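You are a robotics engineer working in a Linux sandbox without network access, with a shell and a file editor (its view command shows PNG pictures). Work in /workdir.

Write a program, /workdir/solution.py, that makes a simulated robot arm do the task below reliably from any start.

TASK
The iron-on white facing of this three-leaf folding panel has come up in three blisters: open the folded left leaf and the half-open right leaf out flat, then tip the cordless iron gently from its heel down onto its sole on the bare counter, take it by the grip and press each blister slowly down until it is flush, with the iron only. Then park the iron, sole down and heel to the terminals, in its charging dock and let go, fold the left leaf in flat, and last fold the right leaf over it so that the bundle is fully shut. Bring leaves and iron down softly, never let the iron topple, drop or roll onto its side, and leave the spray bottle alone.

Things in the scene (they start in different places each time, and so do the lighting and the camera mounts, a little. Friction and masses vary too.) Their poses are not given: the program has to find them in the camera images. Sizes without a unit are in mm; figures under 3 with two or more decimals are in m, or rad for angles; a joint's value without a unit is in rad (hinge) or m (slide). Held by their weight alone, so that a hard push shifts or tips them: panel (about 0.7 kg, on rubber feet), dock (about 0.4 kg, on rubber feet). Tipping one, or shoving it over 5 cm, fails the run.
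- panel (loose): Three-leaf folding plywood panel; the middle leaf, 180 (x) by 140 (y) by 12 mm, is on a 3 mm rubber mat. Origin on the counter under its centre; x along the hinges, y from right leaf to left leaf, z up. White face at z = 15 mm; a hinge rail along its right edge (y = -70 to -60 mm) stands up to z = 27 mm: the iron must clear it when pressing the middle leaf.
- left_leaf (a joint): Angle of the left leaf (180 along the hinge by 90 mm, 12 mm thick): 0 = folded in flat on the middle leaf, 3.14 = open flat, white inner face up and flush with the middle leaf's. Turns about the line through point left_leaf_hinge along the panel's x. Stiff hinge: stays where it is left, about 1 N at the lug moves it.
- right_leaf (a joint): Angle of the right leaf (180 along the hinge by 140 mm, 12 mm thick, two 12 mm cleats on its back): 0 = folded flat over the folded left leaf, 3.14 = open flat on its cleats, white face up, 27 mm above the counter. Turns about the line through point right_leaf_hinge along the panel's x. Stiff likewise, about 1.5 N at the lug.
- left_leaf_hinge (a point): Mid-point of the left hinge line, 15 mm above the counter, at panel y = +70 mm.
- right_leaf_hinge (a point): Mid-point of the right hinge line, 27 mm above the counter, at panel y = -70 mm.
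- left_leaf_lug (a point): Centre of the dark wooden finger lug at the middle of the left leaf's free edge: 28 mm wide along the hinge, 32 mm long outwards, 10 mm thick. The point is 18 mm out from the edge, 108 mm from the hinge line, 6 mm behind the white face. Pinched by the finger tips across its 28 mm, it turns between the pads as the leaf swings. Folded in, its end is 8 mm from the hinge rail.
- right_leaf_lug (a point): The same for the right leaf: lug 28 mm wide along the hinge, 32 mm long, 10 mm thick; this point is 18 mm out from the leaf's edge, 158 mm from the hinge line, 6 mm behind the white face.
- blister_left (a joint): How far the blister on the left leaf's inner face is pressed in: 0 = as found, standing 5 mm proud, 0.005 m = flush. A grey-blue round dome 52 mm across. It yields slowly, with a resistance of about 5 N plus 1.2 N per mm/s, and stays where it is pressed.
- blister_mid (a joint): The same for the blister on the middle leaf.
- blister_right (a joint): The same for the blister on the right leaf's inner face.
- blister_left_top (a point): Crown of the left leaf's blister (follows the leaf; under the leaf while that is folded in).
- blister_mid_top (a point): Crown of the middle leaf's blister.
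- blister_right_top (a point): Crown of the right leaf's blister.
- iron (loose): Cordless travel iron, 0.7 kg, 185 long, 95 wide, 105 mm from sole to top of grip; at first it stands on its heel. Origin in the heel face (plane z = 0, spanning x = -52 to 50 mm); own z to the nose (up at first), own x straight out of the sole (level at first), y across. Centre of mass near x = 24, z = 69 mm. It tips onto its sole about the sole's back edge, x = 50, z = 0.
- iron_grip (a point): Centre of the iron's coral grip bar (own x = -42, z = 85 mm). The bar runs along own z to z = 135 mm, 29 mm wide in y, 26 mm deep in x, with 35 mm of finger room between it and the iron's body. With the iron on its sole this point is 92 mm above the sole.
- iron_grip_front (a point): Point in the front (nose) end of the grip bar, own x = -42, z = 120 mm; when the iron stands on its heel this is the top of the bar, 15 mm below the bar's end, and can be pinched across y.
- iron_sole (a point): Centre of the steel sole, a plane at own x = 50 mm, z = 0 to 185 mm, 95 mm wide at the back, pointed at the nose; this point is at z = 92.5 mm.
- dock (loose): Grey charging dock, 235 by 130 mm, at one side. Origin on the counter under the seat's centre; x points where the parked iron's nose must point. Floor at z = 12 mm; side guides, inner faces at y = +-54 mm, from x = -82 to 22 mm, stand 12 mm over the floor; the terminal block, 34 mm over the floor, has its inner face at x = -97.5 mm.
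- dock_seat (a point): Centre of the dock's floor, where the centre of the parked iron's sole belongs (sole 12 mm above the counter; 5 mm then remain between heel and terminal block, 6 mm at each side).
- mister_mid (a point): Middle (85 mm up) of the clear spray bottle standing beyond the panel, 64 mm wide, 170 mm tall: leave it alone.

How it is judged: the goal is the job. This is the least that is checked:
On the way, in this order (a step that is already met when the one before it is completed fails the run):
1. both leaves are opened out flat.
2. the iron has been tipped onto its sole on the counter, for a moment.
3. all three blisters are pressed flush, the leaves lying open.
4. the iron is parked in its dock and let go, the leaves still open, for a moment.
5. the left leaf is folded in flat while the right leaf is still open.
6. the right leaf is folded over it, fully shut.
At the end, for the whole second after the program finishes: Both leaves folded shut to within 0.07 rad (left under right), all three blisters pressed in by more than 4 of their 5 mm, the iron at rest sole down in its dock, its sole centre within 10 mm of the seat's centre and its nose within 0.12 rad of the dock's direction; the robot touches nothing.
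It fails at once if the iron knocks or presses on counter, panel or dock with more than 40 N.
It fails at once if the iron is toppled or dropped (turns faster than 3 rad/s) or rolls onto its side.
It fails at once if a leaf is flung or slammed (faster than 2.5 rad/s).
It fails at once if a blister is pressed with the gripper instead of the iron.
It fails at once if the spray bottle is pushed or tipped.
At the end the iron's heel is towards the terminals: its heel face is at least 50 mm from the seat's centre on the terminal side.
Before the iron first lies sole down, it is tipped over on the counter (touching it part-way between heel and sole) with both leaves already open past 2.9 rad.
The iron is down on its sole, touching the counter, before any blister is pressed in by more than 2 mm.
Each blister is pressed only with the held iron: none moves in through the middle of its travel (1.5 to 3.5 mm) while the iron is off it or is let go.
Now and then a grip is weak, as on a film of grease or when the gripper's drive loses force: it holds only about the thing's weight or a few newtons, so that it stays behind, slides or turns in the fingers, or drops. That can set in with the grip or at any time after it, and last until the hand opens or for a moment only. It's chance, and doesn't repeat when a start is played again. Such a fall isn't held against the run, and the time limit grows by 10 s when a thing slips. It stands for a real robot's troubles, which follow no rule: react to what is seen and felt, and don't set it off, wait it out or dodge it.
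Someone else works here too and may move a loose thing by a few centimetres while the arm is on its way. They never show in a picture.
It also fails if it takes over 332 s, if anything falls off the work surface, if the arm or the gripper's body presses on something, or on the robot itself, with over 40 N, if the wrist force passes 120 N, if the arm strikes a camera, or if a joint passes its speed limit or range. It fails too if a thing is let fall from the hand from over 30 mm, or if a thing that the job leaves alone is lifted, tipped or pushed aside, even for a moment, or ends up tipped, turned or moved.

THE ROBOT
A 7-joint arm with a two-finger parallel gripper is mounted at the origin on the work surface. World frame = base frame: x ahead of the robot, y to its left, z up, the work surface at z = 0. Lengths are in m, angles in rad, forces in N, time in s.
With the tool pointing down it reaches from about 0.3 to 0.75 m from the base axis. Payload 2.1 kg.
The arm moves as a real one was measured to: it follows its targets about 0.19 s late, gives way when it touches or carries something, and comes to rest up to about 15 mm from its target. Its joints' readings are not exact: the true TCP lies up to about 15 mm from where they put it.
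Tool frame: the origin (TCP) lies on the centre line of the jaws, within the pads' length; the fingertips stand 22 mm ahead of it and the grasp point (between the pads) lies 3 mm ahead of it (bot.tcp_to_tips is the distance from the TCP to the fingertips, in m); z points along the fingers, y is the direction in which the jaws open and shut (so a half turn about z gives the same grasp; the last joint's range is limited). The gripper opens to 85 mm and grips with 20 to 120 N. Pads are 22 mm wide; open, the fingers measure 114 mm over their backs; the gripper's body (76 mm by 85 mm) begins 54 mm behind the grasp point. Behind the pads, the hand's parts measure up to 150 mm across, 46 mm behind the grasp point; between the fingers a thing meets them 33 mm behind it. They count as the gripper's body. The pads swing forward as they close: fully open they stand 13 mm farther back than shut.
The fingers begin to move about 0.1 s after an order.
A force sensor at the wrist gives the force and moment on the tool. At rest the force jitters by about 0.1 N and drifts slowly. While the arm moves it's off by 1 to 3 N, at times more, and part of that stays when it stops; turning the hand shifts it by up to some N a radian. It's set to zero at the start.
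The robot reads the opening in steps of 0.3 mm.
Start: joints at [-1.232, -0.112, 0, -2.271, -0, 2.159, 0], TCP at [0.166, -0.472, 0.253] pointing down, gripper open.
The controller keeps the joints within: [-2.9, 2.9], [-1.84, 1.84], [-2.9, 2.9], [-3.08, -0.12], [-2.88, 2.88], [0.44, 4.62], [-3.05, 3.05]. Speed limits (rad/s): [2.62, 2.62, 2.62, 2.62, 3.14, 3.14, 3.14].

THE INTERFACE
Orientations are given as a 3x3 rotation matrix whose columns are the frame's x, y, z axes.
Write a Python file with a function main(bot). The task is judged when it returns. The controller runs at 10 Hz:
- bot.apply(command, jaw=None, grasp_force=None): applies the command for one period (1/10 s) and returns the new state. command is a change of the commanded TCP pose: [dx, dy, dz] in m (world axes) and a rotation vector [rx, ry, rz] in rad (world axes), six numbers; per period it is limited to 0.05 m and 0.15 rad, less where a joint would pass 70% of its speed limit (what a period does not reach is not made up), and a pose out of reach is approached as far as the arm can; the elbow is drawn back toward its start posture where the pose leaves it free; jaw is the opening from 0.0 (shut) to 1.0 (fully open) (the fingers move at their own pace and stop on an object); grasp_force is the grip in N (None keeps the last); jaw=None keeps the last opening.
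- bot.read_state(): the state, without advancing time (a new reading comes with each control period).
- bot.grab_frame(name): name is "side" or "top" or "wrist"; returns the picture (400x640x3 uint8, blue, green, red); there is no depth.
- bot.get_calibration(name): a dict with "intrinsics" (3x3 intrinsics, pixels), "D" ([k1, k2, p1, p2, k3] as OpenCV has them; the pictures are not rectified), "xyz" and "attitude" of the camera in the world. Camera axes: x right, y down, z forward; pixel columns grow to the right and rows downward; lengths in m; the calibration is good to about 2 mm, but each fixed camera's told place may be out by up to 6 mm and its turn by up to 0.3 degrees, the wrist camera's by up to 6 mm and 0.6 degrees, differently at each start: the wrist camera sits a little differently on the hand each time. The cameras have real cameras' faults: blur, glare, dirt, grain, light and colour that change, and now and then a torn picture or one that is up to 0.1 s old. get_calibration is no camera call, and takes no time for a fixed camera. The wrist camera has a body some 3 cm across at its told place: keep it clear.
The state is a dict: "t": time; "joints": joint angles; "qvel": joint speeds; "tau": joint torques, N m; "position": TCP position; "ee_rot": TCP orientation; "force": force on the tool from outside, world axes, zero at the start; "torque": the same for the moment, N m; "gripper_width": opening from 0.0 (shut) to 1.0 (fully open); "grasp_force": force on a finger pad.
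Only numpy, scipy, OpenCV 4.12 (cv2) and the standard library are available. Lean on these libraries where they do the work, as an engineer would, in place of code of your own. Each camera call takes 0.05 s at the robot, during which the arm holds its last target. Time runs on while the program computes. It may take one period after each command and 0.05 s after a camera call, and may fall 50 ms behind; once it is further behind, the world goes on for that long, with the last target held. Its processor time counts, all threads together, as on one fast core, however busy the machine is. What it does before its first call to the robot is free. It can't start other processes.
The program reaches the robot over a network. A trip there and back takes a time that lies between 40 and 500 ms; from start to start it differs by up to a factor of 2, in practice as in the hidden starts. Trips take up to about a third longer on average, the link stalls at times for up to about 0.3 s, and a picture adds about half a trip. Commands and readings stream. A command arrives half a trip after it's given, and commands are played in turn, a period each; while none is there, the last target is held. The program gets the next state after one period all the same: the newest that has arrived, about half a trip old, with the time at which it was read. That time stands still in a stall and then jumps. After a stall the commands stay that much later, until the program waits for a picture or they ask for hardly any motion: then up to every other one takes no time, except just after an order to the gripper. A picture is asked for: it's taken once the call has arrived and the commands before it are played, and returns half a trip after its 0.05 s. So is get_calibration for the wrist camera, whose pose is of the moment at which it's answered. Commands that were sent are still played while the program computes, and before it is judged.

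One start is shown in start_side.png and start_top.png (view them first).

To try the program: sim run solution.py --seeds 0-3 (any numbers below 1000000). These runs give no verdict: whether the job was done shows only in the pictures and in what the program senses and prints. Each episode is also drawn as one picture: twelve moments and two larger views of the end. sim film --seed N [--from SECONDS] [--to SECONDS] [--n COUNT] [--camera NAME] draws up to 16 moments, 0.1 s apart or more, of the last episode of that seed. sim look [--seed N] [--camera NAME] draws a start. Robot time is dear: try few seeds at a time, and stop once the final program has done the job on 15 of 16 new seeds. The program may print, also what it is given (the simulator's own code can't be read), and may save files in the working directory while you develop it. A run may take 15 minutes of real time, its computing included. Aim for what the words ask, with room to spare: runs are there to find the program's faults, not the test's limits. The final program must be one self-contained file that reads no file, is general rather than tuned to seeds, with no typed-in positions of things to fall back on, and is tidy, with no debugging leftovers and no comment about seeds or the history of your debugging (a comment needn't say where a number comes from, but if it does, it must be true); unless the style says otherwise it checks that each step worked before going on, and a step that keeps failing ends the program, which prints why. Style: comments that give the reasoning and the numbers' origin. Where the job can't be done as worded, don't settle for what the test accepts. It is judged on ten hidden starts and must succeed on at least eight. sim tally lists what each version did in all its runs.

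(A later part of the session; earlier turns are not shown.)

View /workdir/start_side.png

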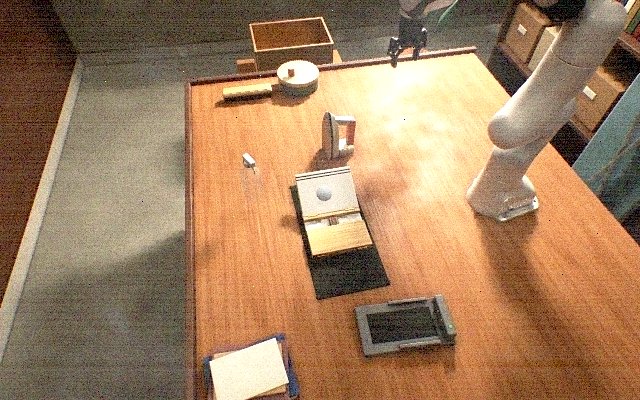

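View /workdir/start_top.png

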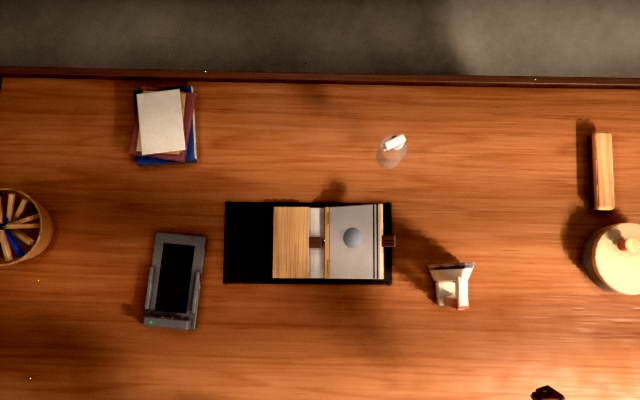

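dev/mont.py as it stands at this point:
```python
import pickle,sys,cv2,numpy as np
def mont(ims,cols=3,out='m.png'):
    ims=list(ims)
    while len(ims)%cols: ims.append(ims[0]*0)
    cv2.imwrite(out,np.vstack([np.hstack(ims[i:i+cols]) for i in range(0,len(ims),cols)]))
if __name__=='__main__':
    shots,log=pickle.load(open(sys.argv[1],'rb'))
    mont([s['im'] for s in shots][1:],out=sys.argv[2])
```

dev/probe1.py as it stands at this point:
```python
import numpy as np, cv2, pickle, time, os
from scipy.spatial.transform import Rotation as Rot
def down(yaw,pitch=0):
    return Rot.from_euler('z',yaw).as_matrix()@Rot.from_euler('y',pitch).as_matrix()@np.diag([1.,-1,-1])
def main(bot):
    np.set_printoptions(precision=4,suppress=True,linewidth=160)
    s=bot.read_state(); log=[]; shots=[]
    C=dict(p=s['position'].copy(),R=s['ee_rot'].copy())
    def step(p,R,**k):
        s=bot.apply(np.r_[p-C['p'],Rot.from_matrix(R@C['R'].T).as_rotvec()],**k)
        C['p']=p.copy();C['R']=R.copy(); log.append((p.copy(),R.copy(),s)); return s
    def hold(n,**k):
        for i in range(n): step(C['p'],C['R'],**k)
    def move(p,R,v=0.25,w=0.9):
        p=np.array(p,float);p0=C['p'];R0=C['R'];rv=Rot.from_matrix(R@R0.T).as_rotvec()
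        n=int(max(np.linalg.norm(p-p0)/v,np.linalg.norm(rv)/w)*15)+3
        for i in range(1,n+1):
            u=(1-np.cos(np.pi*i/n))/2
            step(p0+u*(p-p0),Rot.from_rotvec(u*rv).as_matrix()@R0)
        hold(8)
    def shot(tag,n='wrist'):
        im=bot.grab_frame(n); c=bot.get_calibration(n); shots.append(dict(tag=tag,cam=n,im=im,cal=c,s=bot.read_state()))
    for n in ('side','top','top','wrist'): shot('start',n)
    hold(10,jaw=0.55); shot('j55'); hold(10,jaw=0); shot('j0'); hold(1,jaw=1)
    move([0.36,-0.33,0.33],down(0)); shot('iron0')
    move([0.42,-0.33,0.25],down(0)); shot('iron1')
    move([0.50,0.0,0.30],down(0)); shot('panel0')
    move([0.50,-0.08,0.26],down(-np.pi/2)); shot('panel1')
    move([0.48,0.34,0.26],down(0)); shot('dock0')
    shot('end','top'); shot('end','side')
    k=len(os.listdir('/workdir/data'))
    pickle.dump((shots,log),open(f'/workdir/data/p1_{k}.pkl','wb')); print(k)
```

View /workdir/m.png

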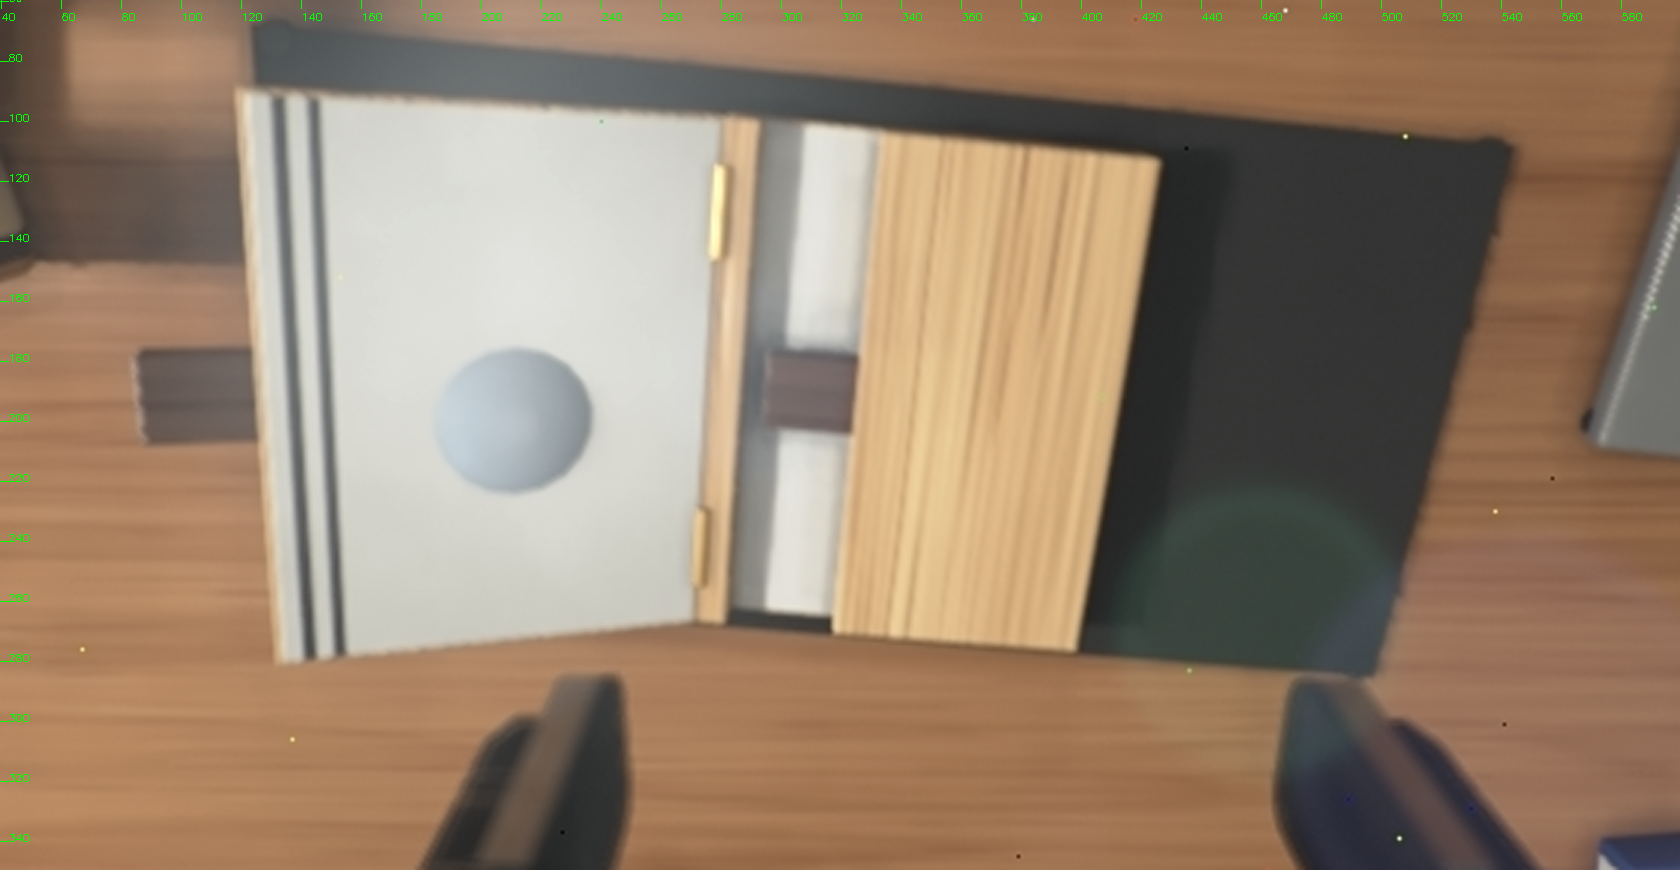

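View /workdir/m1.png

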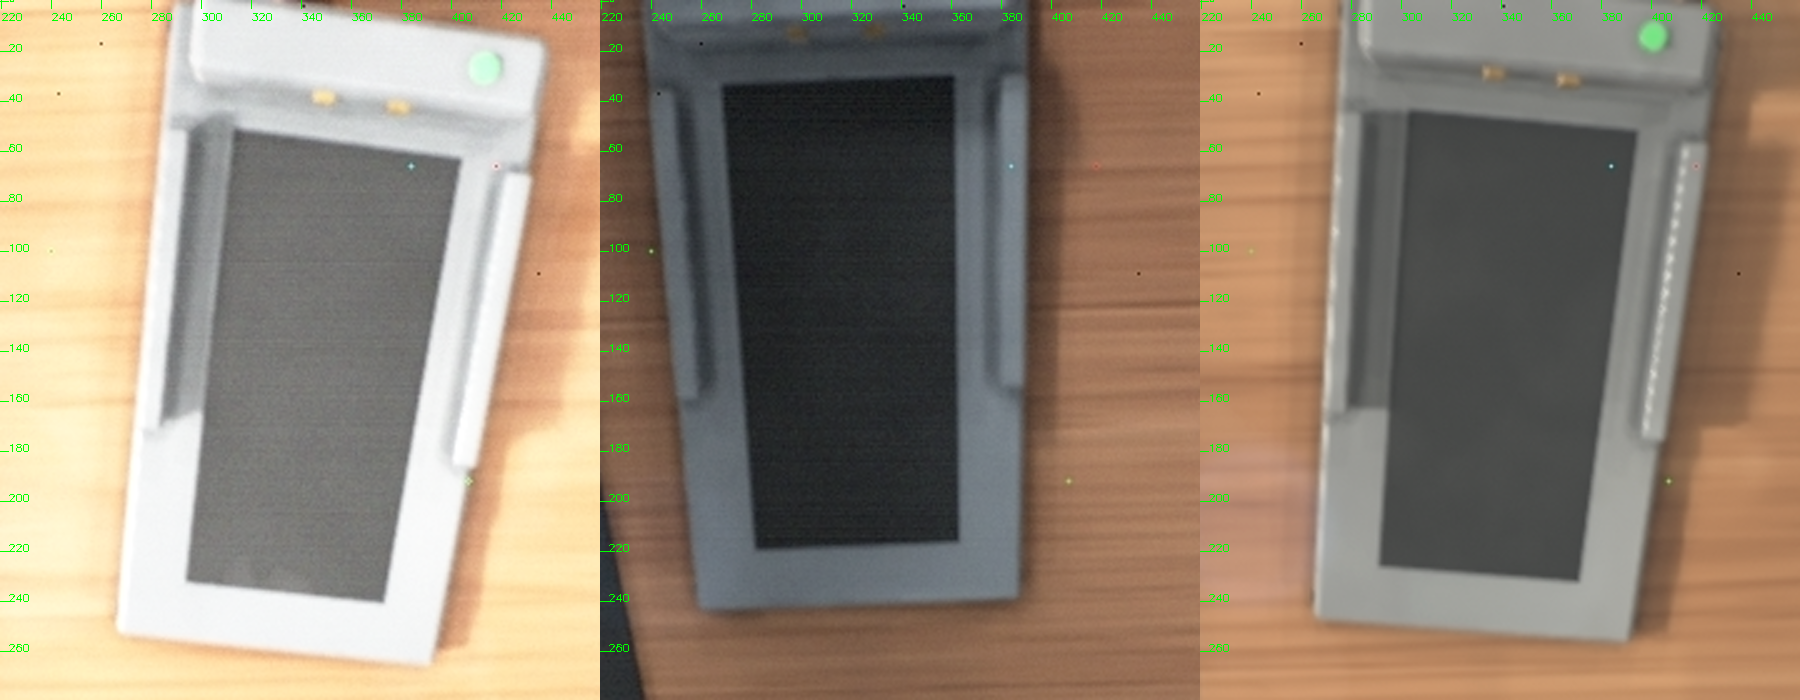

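```bash
cd /workdir; python3 - <<'E'
s=open('dev/probe1.py').read()
a=s.index("    for n in ('side'"); b=s.index("    k=len(")
s=s[:a]+'''    for n in ('side','top','wrist'): shot('start',n)
    hold(7,jaw=0.55); shot('j55'); hold(7,jaw=0); shot('j0'); hold(1,jaw=1)
    def view(tag,target,yaw,pitch,dist):
        R=down(yaw,pitch); Rc=R@Rot.from_rotvec([-0.2605,0.2607,-1.5547]).as_matrix()
        cam=np.array(target)-dist*(Rc@np.array([0,0.1,1]))
        p=cam-R@np.array([-0.0845,0.0117,-0.1203]); print(tag,p)
        move(p,R); shot(tag)
    I=[0.43,-0.335,0.09]
    view('ironA',I,0.9,-0.55,0.36)
    view('ironB',I,0.0,-0.45,0.36)
    view('ironC',I,-0.0,0.0,0.32)
    view('ironD',I,-1.57,-0.6,0.38)
    view('panel0',[0.52,0,0.02],0,0.1,0.40)
    view('panel1',[0.52,0,0.02],-1.57,0.1,0.40)
    view('dock0',[0.43,0.34,0.01],0,0.1,0.36)
    view('dock1',[0.43,0.34,0.01],1.57,-0.2,0.36)
    hold(1,jaw=0); move([0.33,0.15,0.2],down(0));move([0.33,0.15,0.05],down(0))
    f0=bot.read_state()['force']
    for i in range(90):
        s=step(C['p']-[0,0,0.001],C['R'])
        if s['force'][2]-f0[2]>14:break
    hold(10)
    for i in range(35): step(C['p']+[0,0,0.001],C['R'])
    for d in ([1,0,0],[-1,0,0],[0,1,0],[0,-1,0]):
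        for i in range(15): step(C['p']+0.001*np.array(d),C['R'])
'''+s[b:].replace('p1_','p2_')
open('dev/probe2.py','w').write(s)
E
sim run dev/probe2.py --seeds 4; python3 dev/mont.py data/p2_4.pkl m.png; python3 - <<'E'
import pickle,numpy as np
from scipy.spatial.transform import Rotation as Rot
np.set_printoptions(precision=4,suppress=True,linewidth=190)
shots,log=pickle.load(open(f'/workdir/data/p2_4.pkl','rb'))
for p,R,s in log[-160::2]: print(round(s['t'],2),p*1000,((s['position']-p)*1000).round(1),Rot.from_matrix(s['ee_rot']@R.T).as_rotvec().round(3),s['force'].round(1),s['torque'].round(2))
E
```

View /workdir/m.png

```text
seed 4: ran (54.62 s)
  peaks (forces smoothed over 0.04 s; joint_speed as a share of its limit): {'wrist_N': 21.61, 'joint_speed': 0.46}
  printed:
    ironA [ 0.3177 -0.4577  0.2326]
    ironB [ 0.2792 -0.3233  0.2485]
    ironC [ 0.3799 -0.3233  0.2618]
    ironD [ 0.4415 -0.1449  0.2345]
    panel0 [0.4611 0.0117 0.2719]
    panel1 [0.5316 0.0589 0.2719]
    dock0 [0.3842 0.3517 0.2239]
    dock1 [0.4182 0.2331 0.2008]
    4
seed 4 drawn, picture: /workdir/pics/film_5_4.png
1 run
37.24 [330.     150.     105.5886] [-1.5 -1.1 59. ] [0.006 0.001 0.005] [-0.6  0.7  0.1] [0.03 0.01 0.01]
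37.27 [330.    150.     71.967] [-1.7 -1.3 88.4] [0.006 0.001 0.005] [-0.9  0.4  0.5] [ 0.04  0.02 -0.  ]
37.64 [330.     150.      52.5556] [-4.8 -2.8 52.2] [0.001 0.015 0.005] [ 1.  -0.3 -0.2] [0.02 0.02 0.01]
37.84 [330. 150.  50.] [-1.5 -1.4 38.3] [0.004 0.003 0.005] [0.2 0.4 1.3] [ 0.05 -0.    0.  ]
38.04 [330. 150.  50.] [-3.2 -1.9 13.8] [0.002 0.006 0.006] [ 0.2  0.1 -0.7] [ 0.06 -0.    0.  ]
38.24 [330. 150.  50.] [-5.8 -3.3  0.3] [-0.     0.015  0.005] [ 0.2 -0.  -0.4] [0.04 0.01 0.01]
38.44 [330. 150.  50.] [-5.4 -3.5 -0.7] [0.    0.014 0.004] [ 0.9 -0.   0.2] [ 0.04 -0.02  0.01]
38.64 [330. 150.  49.] [-4.7 -3.1  0.7] [0.001 0.013 0.005] [ 0.8 -0.1  0.2] [ 0.05 -0.01  0.01]
38.84 [330. 150.  47.] [-4.7 -3.1  2.7] [0.001 0.013 0.005] [ 0.6 -0.   0.1] [ 0.05 -0.01  0.  ]
39.04 [330. 150.  45.] [-4.6 -3.1  4.7] [0.001 0.013 0.005] [ 0.5 -0.   0.2] [ 0.05 -0.01  0.  ]
39.24 [330. 150.  43.] [-4.2 -3.   6.5] [0.001 0.011 0.005] [0.6 0.3 0.1] [ 0.05 -0.    0.01]
39.44 [330. 150.  41.] [-4.3 -3.   6.8] [0.001 0.011 0.005] [0.5 0.  0.1] [ 0.06 -0.    0.01]
39.64 [330. 150.  39.] [-4.5 -3.1  6.7] [0.001 0.011 0.005] [ 1.1  0.3 -0.2] [ 0.05 -0.01  0.  ]
39.84 [330. 150.  37.] [-4.7 -3.2  6.6] [0.001 0.011 0.004] [0.5 0.4 0.1] [ 0.05 -0.    0.01]
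40.04 [330. 150.  35.] [-4.9 -3.3  6.7] [0.001 0.011 0.004] [0.4 0.3 0.2] [0.05 0.01 0.  ]
40.24 [330. 150.  33.] [-5.1 -3.4  6.7] [0.001 0.011 0.004] [ 0.8 -0.  -0.1] [ 0.06 -0.    0.  ]
40.44 [330. 150.  31.] [-5.2 -3.5  6.7] [0.001 0.011 0.004] [ 0.5 -0.1  0.3] [0.04 0.   0.01]
40.64 [330. 150.  29.] [-5.2 -3.5  6.8] [0.001 0.011 0.004] [0.8 0.3 0.2] [0.05 0.01 0.  ]
40.84 [330. 150.  27.] [-5.2 -3.5  6.9] [0.001 0.011 0.004] [ 0.5 -0.1  0.1] [ 0.04 -0.    0.01]
41.04 [330. 150.  25.] [-5.1 -3.5  6.9] [0.001 0.011 0.004] [0.6 0.2 0.2] [ 0.05 -0.   -0.  ]
41.24 [330. 150.  23.] [-5.1 -3.5  6.9] [0.001 0.011 0.004] [ 0.8 -0.3  0.3] [ 0.05 -0.01  0.01]
41.44 [330. 150.  21.] [-5.1 -3.5  7. ] [0.001 0.011 0.004] [ 0.6 -0.2 -0.3] [ 0.04 -0.    0.01]
41.64 [330. 150.  19.] [-5.1 -3.4  7. ] [0.001 0.011 0.004] [0.5 0.2 0.2] [ 0.04 -0.01  0.01]
41.84 [330. 150.  17.] [-5.  -3.4  8.8] [0.001 0.011 0.004] [-2.3 -1.6  8.1] [-0.35  0.89  0.01]
42.04 [330. 150.  15.] [-5.  -3.4 10.8] [0.    0.01  0.004] [-2.6 -1.6  8.1] [-0.34  0.91  0.01]
42.24 [330. 150.  13.] [-5.  -3.4 12.8] [0.    0.01  0.004] [-2.9 -1.9  9.3] [-0.38  1.05  0.01]
42.44 [330. 150.  11.] [-5.  -3.3 14.8] [0.    0.01  0.004] [-3.9 -2.1 11.7] [-0.5   1.34  0.01]
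42.64 [330. 150.   9.] [-5.  -3.3 16.7] [-0.     0.01   0.004] [-4.9 -2.7 14.6] [-0.62  1.62  0.01]
42.84 [330. 150.   9.] [-5.  -3.3 16.7] [-0.     0.01   0.004] [-5.8 -2.9 16.9] [-0.74  1.91  0.01]
43.04 [330. 150.   9.] [-5.  -3.3 16.7] [-0.     0.009  0.004] [-6.6 -3.3 19.4] [-0.85  2.15  0.01]
43.24 [330. 150.   9.] [-5.  -3.3 16.7] [-0.     0.009  0.004] [-6.8 -3.4 19.8] [-0.86  2.2   0.01]
43.44 [330. 150.   9.] [-5.  -3.3 16.7] [-0.     0.009  0.004] [-6.7 -3.5 19.8] [-0.86  2.2   0.01]
43.64 [330. 150.   9.] [-5.  -3.3 16.7] [-0.001  0.009  0.004] [-6.8 -3.5 19.9] [-0.87  2.21  0.01]
43.84 [330. 150.  11.] [-5.  -3.3 14.7] [-0.001  0.009  0.004] [-6.9 -3.5 20.1] [-0.87  2.22  0.01]
44.04 [330. 150.  13.] [-5.  -3.3 12.7] [-0.001  0.009  0.004] [-6.9 -3.4 20.1] [-0.88  2.21  0.02]
44.24 [330. 150.  15.] [-5.  -3.3 10.7] [-0.001  0.009  0.004] [-6.8 -3.3 20. ] [-0.89  2.22  0.01]
44.44 [330. 150.  17.] [-5.  -3.3  8.7] [-0.001  0.009  0.004] [-6.8 -3.4 19.4] [-0.87  2.18  0.01]
44.64 [330. 150.  19.] [-5.  -3.3  6.7] [-0.001  0.009  0.004] [-6.6 -3.1 17.7] [-0.86  2.11  0.01]
44.84 [330. 150.  21.] [-5.  -3.3  4.7] [-0.001  0.009  0.005] [-6.4 -3.1 16.1] [-0.83  2.05  0.01]
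45.04 [330. 150.  23.] [-4.9 -3.2  2.8] [-0.001  0.009  0.005] [-6.2 -3.1 14.6] [-0.8   1.97  0.01]
45.24 [330. 150.  25.] [-4.9 -3.2  0.8] [-0.001  0.009  0.005] [-5.7 -3.  12.8] [-0.75  1.85  0.01]
45.44 [330. 150.  27.] [-4.9 -3.2 -1.2] [-0.001  0.009  0.005] [-5.4 -2.8 10.9] [-0.71  1.74  0.01]
45.64 [330. 150.  29.] [-4.9 -3.2 -3.1] [-0.001  0.009  0.005] [-4.9 -2.7  8.9] [-0.64  1.59  0.01]
45.84 [330. 150.  31.] [-4.9 -3.2 -5.1] [-0.001  0.009  0.005] [-3.8 -2.3  6.4] [-0.51  1.31  0.01]
46.04 [330. 150.  33.] [-4.9 -3.2 -7.1] [-0.001  0.009  0.005] [-2.9 -1.9  4. ] [-0.39  1.02  0.01]
46.24 [330. 150.  35.] [-3.8 -2.8 -8.5] [-0.     0.007  0.005] [ 0.  -0.1  0.3] [0.05 0.01 0.  ]
46.44 [330. 150.  37.] [-1.5 -1.9 -9.1] [0.002 0.002 0.004] [ 0.2  0.1 -0.3] [0.04 0.01 0.  ]
46.64 [330. 150.  39.] [-0.3 -1.3 -9.4] [ 0.004 -0.002  0.005] [ 0.4  0.2 -0.2] [0.05 0.01 0.01]
46.84 [330. 150.  41.] [ 0.2 -1.1 -9.6] [ 0.004 -0.003  0.005] [1.  0.1 0. ] [0.05 0.01 0.01]
47.04 [330. 150.  43.] [ 0.5 -1.  -9.5] [ 0.004 -0.003  0.005] [ 0.6 -0.1 -0.3] [0.05 0.01 0.  ]
47.24 [331. 150.  44.] [-0.2 -0.9 -8.5] [ 0.003 -0.003  0.005] [ 0.3 -0.5 -0.1] [0.04 0.01 0.  ]
47.44 [333. 150.  44.] [-2.  -0.8 -6.5] [ 0.003 -0.003  0.005] [ 0.5  0.  -0.2] [0.04 0.02 0.  ]
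47.64 [335. 150.  44.] [-3.4 -1.1 -5.4] [ 0.004 -0.004  0.004] [ 0.1 -0.4  0.1] [0.04 0.02 0.  ]
47.84 [337. 150.  44.] [-4.7 -1.4 -5.1] [ 0.004 -0.005  0.002] [ 0.5  0.1 -0.2] [0.05 0.02 0.01]
48.04 [339. 150.  44.] [-5.  -1.3 -4.3] [ 0.004 -0.006  0.001] [0.4 0.3 0.3] [0.05 0.01 0.01]
48.24 [341. 150.  44.] [-5.2 -1.2 -3.5] [ 0.005 -0.007 -0.001] [ 0.3 -0.3 -0.1] [ 0.06  0.02 -0.  ]
48.44 [343. 150.  44.] [-5.5 -1.  -2.7] [ 0.005 -0.008 -0.002] [ 1.   0.1 -0.1] [0.05 0.01 0.  ]
48.64 [345. 150.  44.] [-5.8 -0.9 -1.9] [ 0.005 -0.008 -0.004] [ 0.4  0.3 -0. ] [0.04 0.01 0.  ]
48.84 [343. 150.  44.] [-2.1 -0.7 -1. ] [ 0.006 -0.009 -0.005] [0.7 0.  0.2] [0.05 0.02 0.01]
49.04 [341. 150.  44.] [ 0.9 -0.6 -0.5] [ 0.006 -0.01  -0.006] [0.6 0.2 0.2] [0.05 0.03 0.01]
49.24 [339. 150.  44.] [ 2.7 -0.7 -0.6] [ 0.005 -0.009 -0.006] [0.5 0.1 0.1] [0.04 0.02 0.  ]
49.44 [337. 150.  44.] [ 4.5 -0.7 -0.7] [ 0.005 -0.008 -0.006] [0.6 0.1 0.5] [0.04 0.02 0.01]
49.64 [335. 150.  44.] [ 6.2 -0.4 -0.7] [ 0.005 -0.008 -0.005] [ 1.2 -0.   0.1] [0.05 0.01 0.  ]
49.84 [333. 150.  44.] [ 7.1 -0.2 -1.2] [ 0.004 -0.006 -0.003] [ 0.4 -0.   0.3] [ 0.05  0.01 -0.  ]
50.04 [331. 150.  44.] [ 7.1 -0.4 -2. ] [ 0.003 -0.004 -0.001] [ 0.4 -0.3  0.2] [0.04 0.02 0.01]
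50.24 [330. 151.  44.] [ 6.1 -1.6 -2.9] [ 0.002 -0.001  0.   ] [ 0.5 -0.  -0.1] [0.05 0.02 0.  ]
50.44 [330. 153.  44.] [ 4.2 -3.8 -3.7] [0.001 0.002 0.002] [ 0.7 -0.1 -0.5] [0.05 0.01 0.01]
50.64 [330. 155.  44.] [ 3.5 -5.1 -3.9] [0.    0.003 0.005] [ 0.9  0.1 -0.5] [ 0.05 -0.01  0.  ]
50.84 [330. 157.  44.] [ 2.9 -5.8 -3.9] [0.    0.003 0.008] [ 0.8 -0.1 -0.3] [ 0.06 -0.01 -0.  ]
51.04 [330. 159.  44.] [ 2.3 -6.4 -3.9] [0.    0.003 0.008] [ 1.1 -0.4 -0.2] [ 0.05 -0.01  0.01]
51.24 [330. 161.  44.] [ 1.6 -7.  -3.9] [0.    0.003 0.008] [ 1.1  0.2 -0.4] [ 0.06 -0.02  0.  ]
51.44 [330. 163.  44.] [ 1.  -7.6 -3.9] [0.    0.003 0.008] [ 0.8  0.3 -0.1] [0.06 0.   0.01]
51.64 [330. 165.  44.] [ 0.2 -8.  -3.9] [0.    0.003 0.007] [ 0.8 -0.1 -0.1] [ 0.05 -0.    0.  ]
51.84 [330. 163.  44.] [-0.5 -4.4 -3.9] [0.    0.003 0.007] [ 0.8 -0.2  0.3] [ 0.04 -0.    0.01]
52.04 [330. 161.  44.] [-0.9 -1.4 -3.8] [0.    0.003 0.008] [ 0.8  0.2 -0.1] [ 0.06 -0.    0.  ]
52.24 [330. 159.  44.] [-1.   0.6 -3.8] [0.    0.003 0.008] [0.9 0.  0.1] [ 0.06 -0.    0.01]
52.44 [330. 157.  44.] [-0.9  2.6 -3.8] [0.    0.003 0.008] [ 0.8  0.2 -0.1] [0.05 0.   0.01]
52.64 [330. 155.  44.] [-0.9  4.5 -3.8] [0.    0.003 0.007] [ 0.7  0.1 -0. ] [ 0.06 -0.    0.  ]
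52.84 [330. 153.  44.] [-0.4  5.4 -3.8] [0.    0.003 0.004] [0.7 0.2 0.6] [0.05 0.01 0.  ]
53.04 [330. 151.  44.] [ 0.2  6.3 -3.8] [0.    0.002 0.001] [ 0.4 -0.1  0.2] [0.06 0.01 0.01]
```

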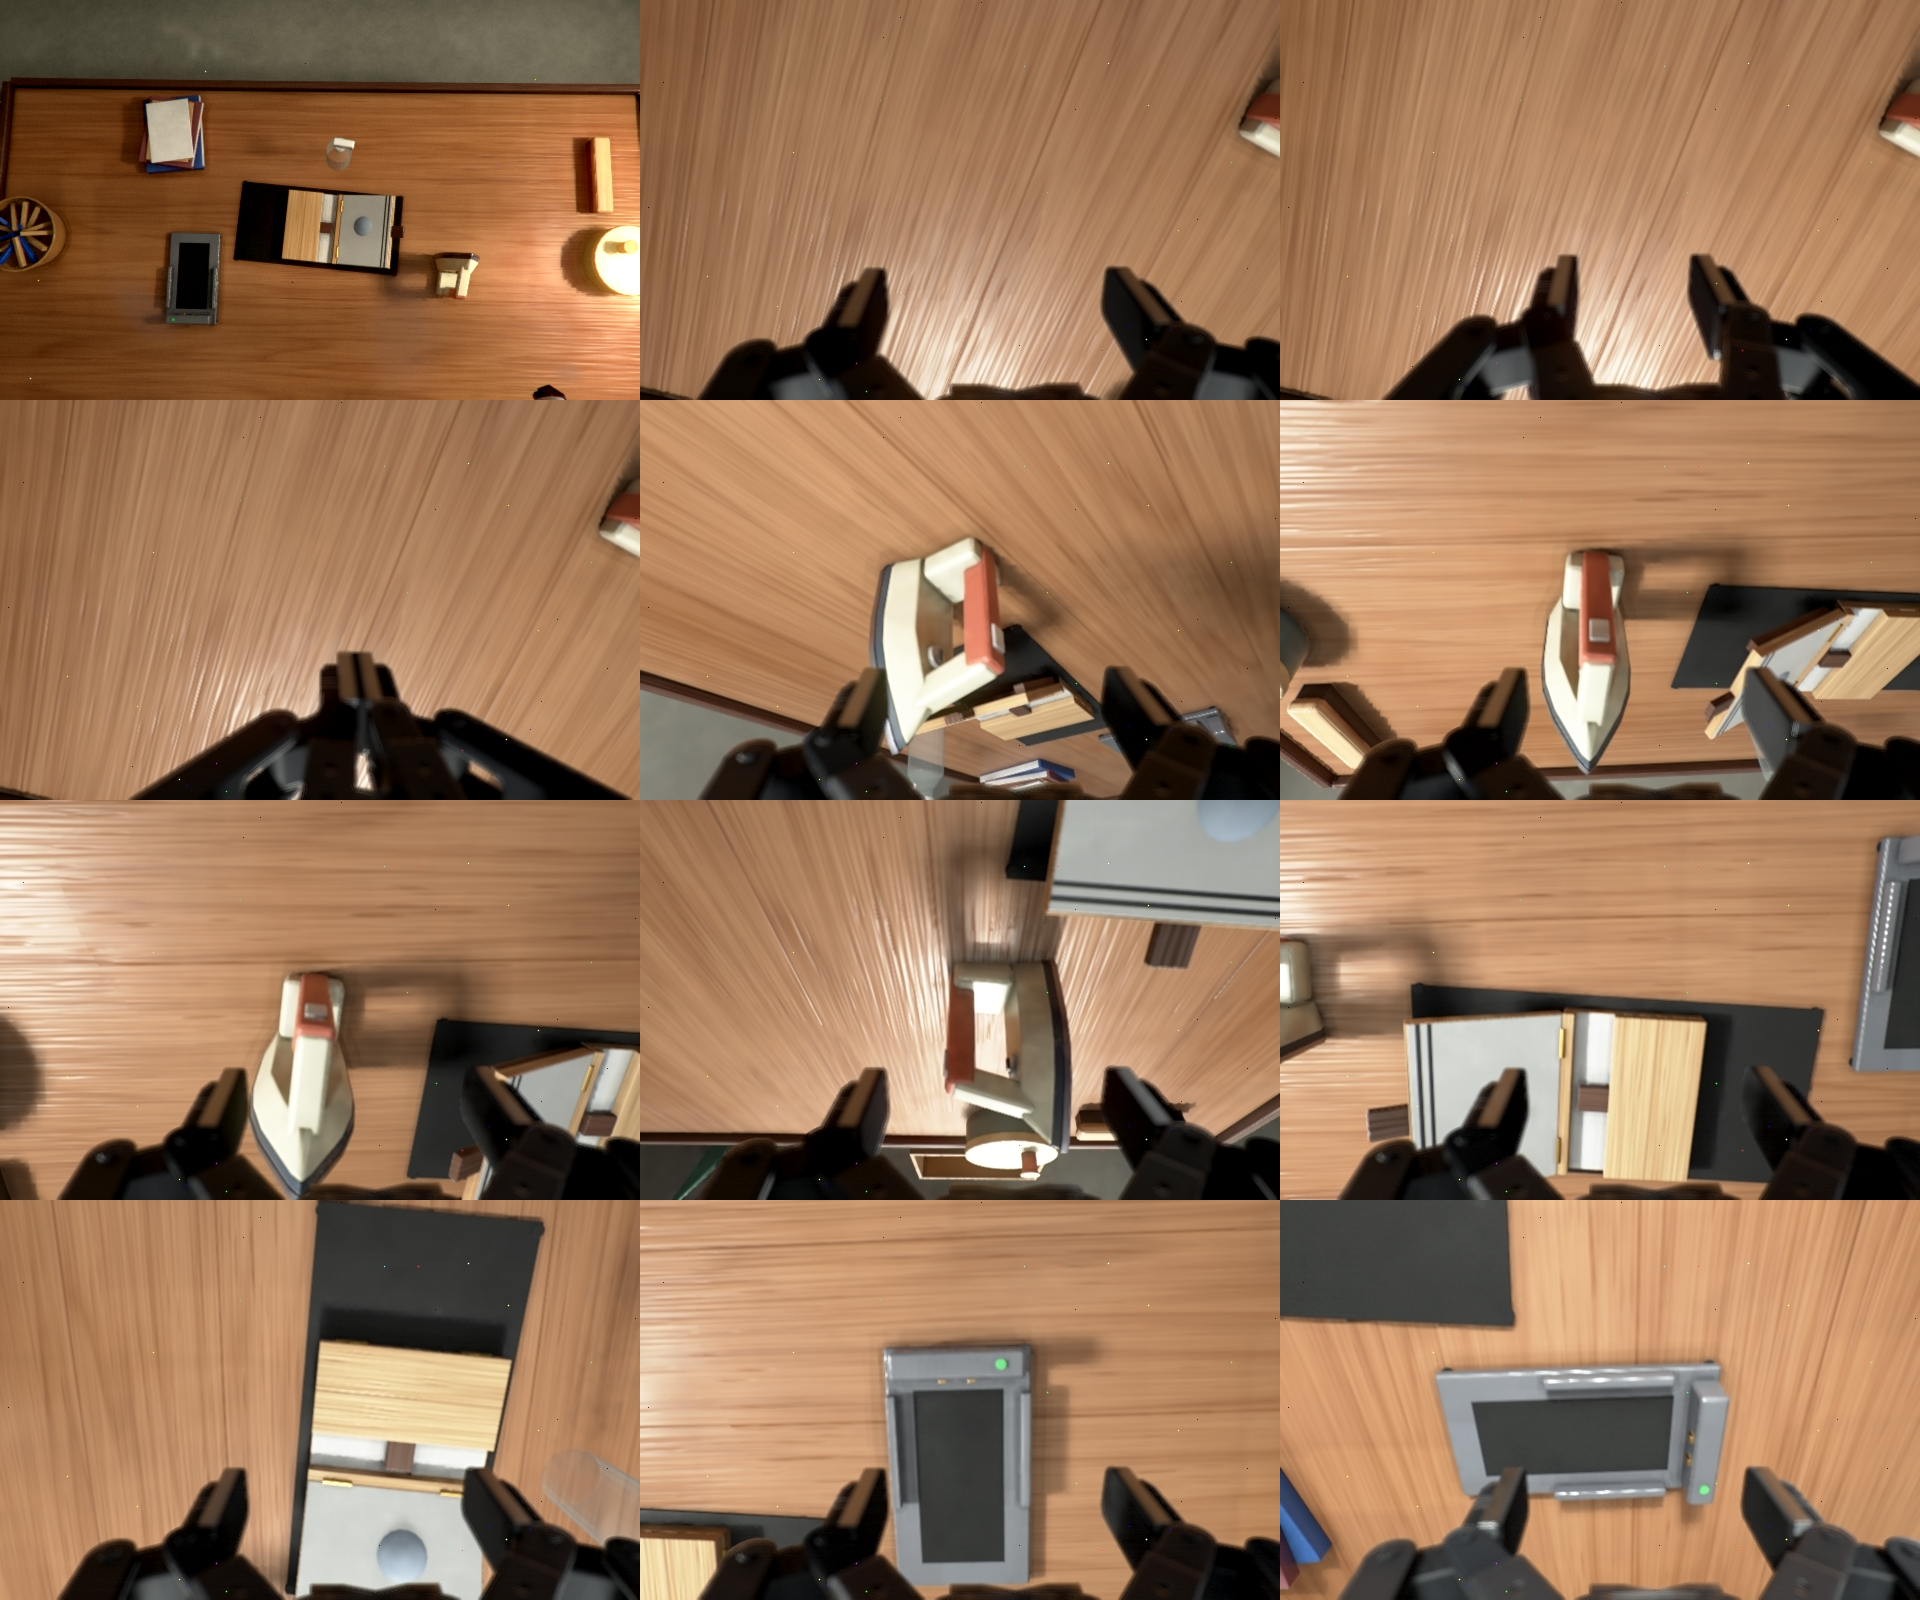

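```bash
cd /workdir; python3 - <<'E'
s=open('dev/probe1.py').read()
a=s.index("    for n in ('side'"); b=s.index("    k=len(")
s=s[:a]+'''    for n in ('side','top','wrist'): shot('start',n)
    hold(7,jaw=0.55); shot('j55'); hold(7,jaw=0); shot('j0'); hold(1,jaw=1)
    move([0.45,-0.1,0.3],down(0)); shot('a')
    for i in range(400):
        t=i/10; g=min(1,t/2)
        p=np.array([0.45,-0.1+0.2*t/40,0.3])+g*np.array([0.05*np.sin(t*.7),0.07*np.sin(t*.53),0.04*np.sin(t*.9)])
        step(p,Rot.from_rotvec(g*np.array([0.15*np.sin(t*.8),0.15*np.sin(t*.61),0.3*np.sin(t*.45)])).as_matrix()@down(0))
    move([0.51,0.0,0.27],down(0)); shot('panel0')
    move([0.42,0.33,0.27],down(0)); shot('iron0')
'''+s[b:].replace('p1_','p3_')
open('dev/probe3.py','w').write(s)
E
sim run dev/probe3.py --seeds 11; cat > dev/ident.py <<'E'
import pickle,numpy as np,sys
from scipy.spatial.transform import Rotation as Rot
from scipy.optimize import least_squares
np.set_printoptions(precision=3,suppress=True,linewidth=190)
def jac(q,tip=0.2584):
    a=[0,0,0,.0825,-.0825,0,.088];d=[.333,0,.316,0,.384,0,0];al=np.array([0,-1,1,1,-1,1,1])*np.pi/2
    T=np.eye(4);Z=[];O=[]
    for i in range(7):
        c,s,ca,sa=np.cos(q[i]),np.sin(q[i]),np.cos(al[i]),np.sin(al[i])
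        T=T@np.array([[c,-s,0,a[i]],[s*ca,c*ca,-sa,-sa*d[i]],[s*sa,c*sa,ca,ca*d[i]],[0,0,0,1]]);Z.append(T[:3,2]);O.append(T[:3,3])
    p=T[:3,3]+tip*T[:3,2]
    return np.vstack([np.cross(Z,p-np.array(O)).T,np.array(Z).T])
if __name__=='__main__':
  shots,log=pickle.load(open(sys.argv[1],'rb'))
  i0=[i for i,l in enumerate(log) if l[2]['t']>shots[5]['s']['t']][0]
  L=log[i0:i0+400]
  t=np.array([l[2]['t'] for l in L]); print(np.diff(t).round(2))
  P=np.array([l[0] for l in L]);R=Rot.from_matrix([l[1] for l in L])
  q=np.array([l[2]['joints'] for l in L]);qd=np.array([l[2]['qvel'] for l in L])
  print(qd[100:130])
  E=np.c_[P-np.array([l[2]['position'] for l in L]),(R*Rot.from_matrix([l[2]['ee_rot'] for l in L]).inv()).as_rotvec()]
  J=np.array([jac(x) for x in q]);Jf=np.array([jac(x,.107) for x in q])
  V=np.einsum('nij,nj->ni',J,qd)
  from scipy.ndimage import gaussian_filter1d as g
  qs=g(qd,1,axis=0); A=g(V,1.5,axis=0,order=1)*10
  S=np.tanh(qs/0.004)
  ok=(np.abs(qs)>0.008).all(1);ok[:25]=0;print(ok.sum())
  kq0=np.array([40,30,50,25,35,25,10.])
  def model(x):
    K=np.einsum('nji,j,njk->nik',Jf,np.repeat(np.exp(x[:2])*[400,15],3),Jf)+np.diag(kq0*np.exp(x[2:9]))
    tau=S*x[9:16]+qd*x[16:23]+x[23:30]
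    return np.einsum('nij,nj->ni',J,np.linalg.solve(K,tau[...,None])[...,0])+V*x[30]+A*x[31]
  W=np.r_[[1000]*3,[300]*3]
  r=least_squares(lambda x:np.r_[((model(x)-E)[ok]*W).ravel(),x[2:9]*30,x[16:23]*1,x[23:30]*3],np.r_[np.zeros(9),np.ones(7)*.5,np.zeros(14),.3,0],loss='soft_l1')
  x=r.x;print('kx',np.exp(x[:2])*[400,15],'kq',kq0*np.exp(x[2:9]),'f',x[9:16],'d',x[16:23],'g',x[23:30],x[30:],sep='\n')
  print(((model(x)-E)[ok]*1000).std(0),((model(x)-E)[25:]*1000).std(0),((E-V*x[30])[25:]*1000).std(0))
E
python3 dev/ident.py data/p3_5.pkl
```

```text
seed 11: ran (53.62 s)
  peaks (forces smoothed over 0.04 s; joint_speed as a share of its limit): {'wrist_N': 0.71, 'joint_speed': 0.22}
  printed:
    5
seed 11 drawn, picture: /workdir/pics/film_6_11.png
1 run
[0.1  0.1  0.1  0.1  0.1  0.1  0.1  0.1  0.1  0.1  0.1  0.1  0.1  0.1  0.1  0.1  0.1  0.1  0.1  0.1  0.1  0.1  0.1  0.1  0.1  0.1  0.1  0.1  0.1  0.1  0.1  0.1  0.1  0.1  0.1  0.1  0.1
 0.1  0.1  0.1  0.1  0.1  0.1  0.1  0.1  0.1  0.1  0.1  0.1  0.1  0.1  0.1  0.1  0.1  0.1  0.1  0.1  0.1  0.1  0.1  0.1  0.1  0.1  0.1  0.1  0.1  0.1  0.1  0.1  0.1  0.1  0.1  0.1  0.1
 0.1  0.1  0.1  0.1  0.1  0.1  0.1  0.1  0.1  0.1  0.1  0.1  0.1  0.1  0.1  0.1  0.1  0.1  0.1  0.1  0.1  0.1  0.1  0.1  0.1  0.1  0.1  0.1  0.1  0.1  0.1  0.1  0.1  0.1  0.1  0.1  0.1
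 0.1  0.1  0.1  0.1  0.1  0.1  0.1  0.1  0.1  0.1  0.1  0.1  0.1  0.1  0.1  0.1  0.1  0.1  0.1  0.1  0.1  0.1  0.1  0.1  0.1  0.1  0.1  0.1  0.1  0.1  0.1  0.1  0.1  0.1  0.1  0.1  0.1
 0.1  0.1  0.1  0.1  0.1  0.1  0.1  0.1  0.1  0.1  0.1  0.1  0.1  0.1  0.1  0.1  0.1  0.1  0.1  0.1  0.1  0.1  0.1  0.1  0.1  0.1  0.1  0.1  0.1  0.1  0.1  0.1  0.1  0.1  0.1  0.1  0.1
 0.1  0.1  0.1  0.1  0.1  0.1  0.1  0.1  0.1  0.1  0.1  0.1  0.1  0.1  0.1  0.1  0.1  0.1  0.1  0.1  0.1  0.1  0.1  0.1  0.1  0.1  0.1  0.1  0.1  0.1  0.1  0.1  0.1  0.1  0.1  0.1  0.1
 0.1  0.1  0.1  0.1  0.1  0.1  0.1  0.1  0.1  0.1  0.1  0.1  0.1  0.1  0.1  0.1  0.1  0.1  0.1  0.1  0.1  0.1  0.1  0.1  0.1  0.1  0.1  0.1  0.1  0.1  0.1  0.1  0.1  0.1  0.1  0.1  0.1
 0.1  0.1  0.1  0.1  0.1  0.1  0.1  0.1  0.1  0.1  0.1  0.1  0.1  0.1  0.1  0.1  0.1  0.1  0.1  0.1  0.1  0.1  0.1  0.1  0.1  0.1  0.1  0.1  0.1  0.1  0.1  0.1  0.1  0.1  0.1  0.1  0.1
 0.1  0.1  0.1  0.1  0.1  0.1  0.1  0.1  0.1  0.1  0.1  0.1  0.1  0.1  0.1  0.1  0.1  0.1  0.1  0.1  0.1  0.1  0.1  0.1  0.1  0.1  0.1  0.1  0.1  0.1  0.1  0.02 0.18 0.1  0.1  0.1  0.1
 0.1  0.1  0.1  0.1  0.1  0.1  0.1  0.1  0.1  0.1  0.1  0.1  0.1  0.1  0.1  0.1  0.1  0.1  0.1  0.1  0.1  0.1  0.1  0.1  0.1  0.1  0.1  0.1  0.1  0.1  0.1  0.1  0.1  0.1  0.1  0.1  0.1
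 0.1  0.1  0.1  0.1  0.1  0.1  0.1  0.1  0.1  0.1  0.1  0.1  0.1  0.1  0.1  0.1  0.1  0.1  0.1  0.1  0.1  0.1  0.1  0.1  0.1  0.1  0.1  0.1  0.1 ]
[[ 0.     0.152  0.054  0.092  0.011 -0.025  0.089]
 [ 0.006  0.15   0.055  0.089  0.001 -0.023  0.091]
 [ 0.014  0.142  0.05   0.079 -0.    -0.016  0.097]
 [ 0.021  0.136  0.059  0.079  0.001 -0.014  0.1  ]
 [ 0.025  0.133  0.055  0.07   0.001 -0.014  0.104]
 [ 0.03   0.131  0.057  0.063 -0.001 -0.007  0.102]
 [ 0.027  0.128  0.058  0.057 -0.001 -0.007  0.101]
 [ 0.032  0.117  0.062  0.056  0.002 -0.006  0.1  ]
 [ 0.036  0.112  0.057  0.053 -0.    -0.009  0.101]
 [ 0.042  0.108  0.057  0.043 -0.027 -0.009  0.106]
 [ 0.045  0.097  0.061  0.037 -0.064 -0.009  0.119]
 [ 0.05   0.093  0.06   0.037 -0.087 -0.01   0.123]
 [ 0.051  0.084  0.06   0.027 -0.096 -0.009  0.123]
 [ 0.056  0.08   0.062  0.022 -0.102 -0.013  0.127]
 [ 0.059  0.071  0.059  0.016 -0.106 -0.017  0.126]
 [ 0.063  0.061  0.06   0.016 -0.11  -0.017  0.128]
 [ 0.066  0.051  0.056  0.005 -0.11  -0.023  0.124]
 [ 0.07   0.043  0.055  0.001 -0.114 -0.023  0.122]
 [ 0.071  0.033  0.053 -0.    -0.111 -0.026  0.118]
 [ 0.073  0.03   0.052  0.002 -0.11  -0.039  0.115]
 [ 0.08   0.022  0.051 -0.001 -0.111 -0.041  0.107]
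 [ 0.078  0.01   0.049  0.001 -0.114 -0.047  0.101]
 [ 0.082  0.006  0.049  0.002 -0.11  -0.05   0.097]
 [ 0.084 -0.002  0.046 -0.001 -0.108 -0.056  0.09 ]
 [ 0.082  0.     0.043 -0.001 -0.101 -0.058  0.084]
 [ 0.083  0.004  0.039 -0.001 -0.098 -0.057  0.072]
 [ 0.083 -0.001  0.038 -0.002 -0.095 -0.057  0.066]
 [ 0.086 -0.001  0.033 -0.003 -0.09  -0.057  0.055]
 [ 0.086 -0.004  0.035  0.    -0.083 -0.063  0.047]
 [ 0.085 -0.025  0.034  0.002 -0.073 -0.072  0.039]]
62
kx
[318.398  14.468]
kq
[39.841 29.923 49.961 24.995 34.708 25.111  9.991]
f
[0.702 1.005 0.503 0.892 0.85  0.734 0.387]
d
[-0.426  2.142 -0.304  2.211  1.75  -0.367  0.812]
g
[-0.25  -0.73   0.29   0.451  0.23   0.101 -0.072]
[0.24  0.042]
[0.948 0.865 0.795 2.948 2.354 2.396] [1.384 1.556 1.255 5.106 4.063 4.895] [ 5.587  3.533  3.058 20.274 15.032 15.749]
```

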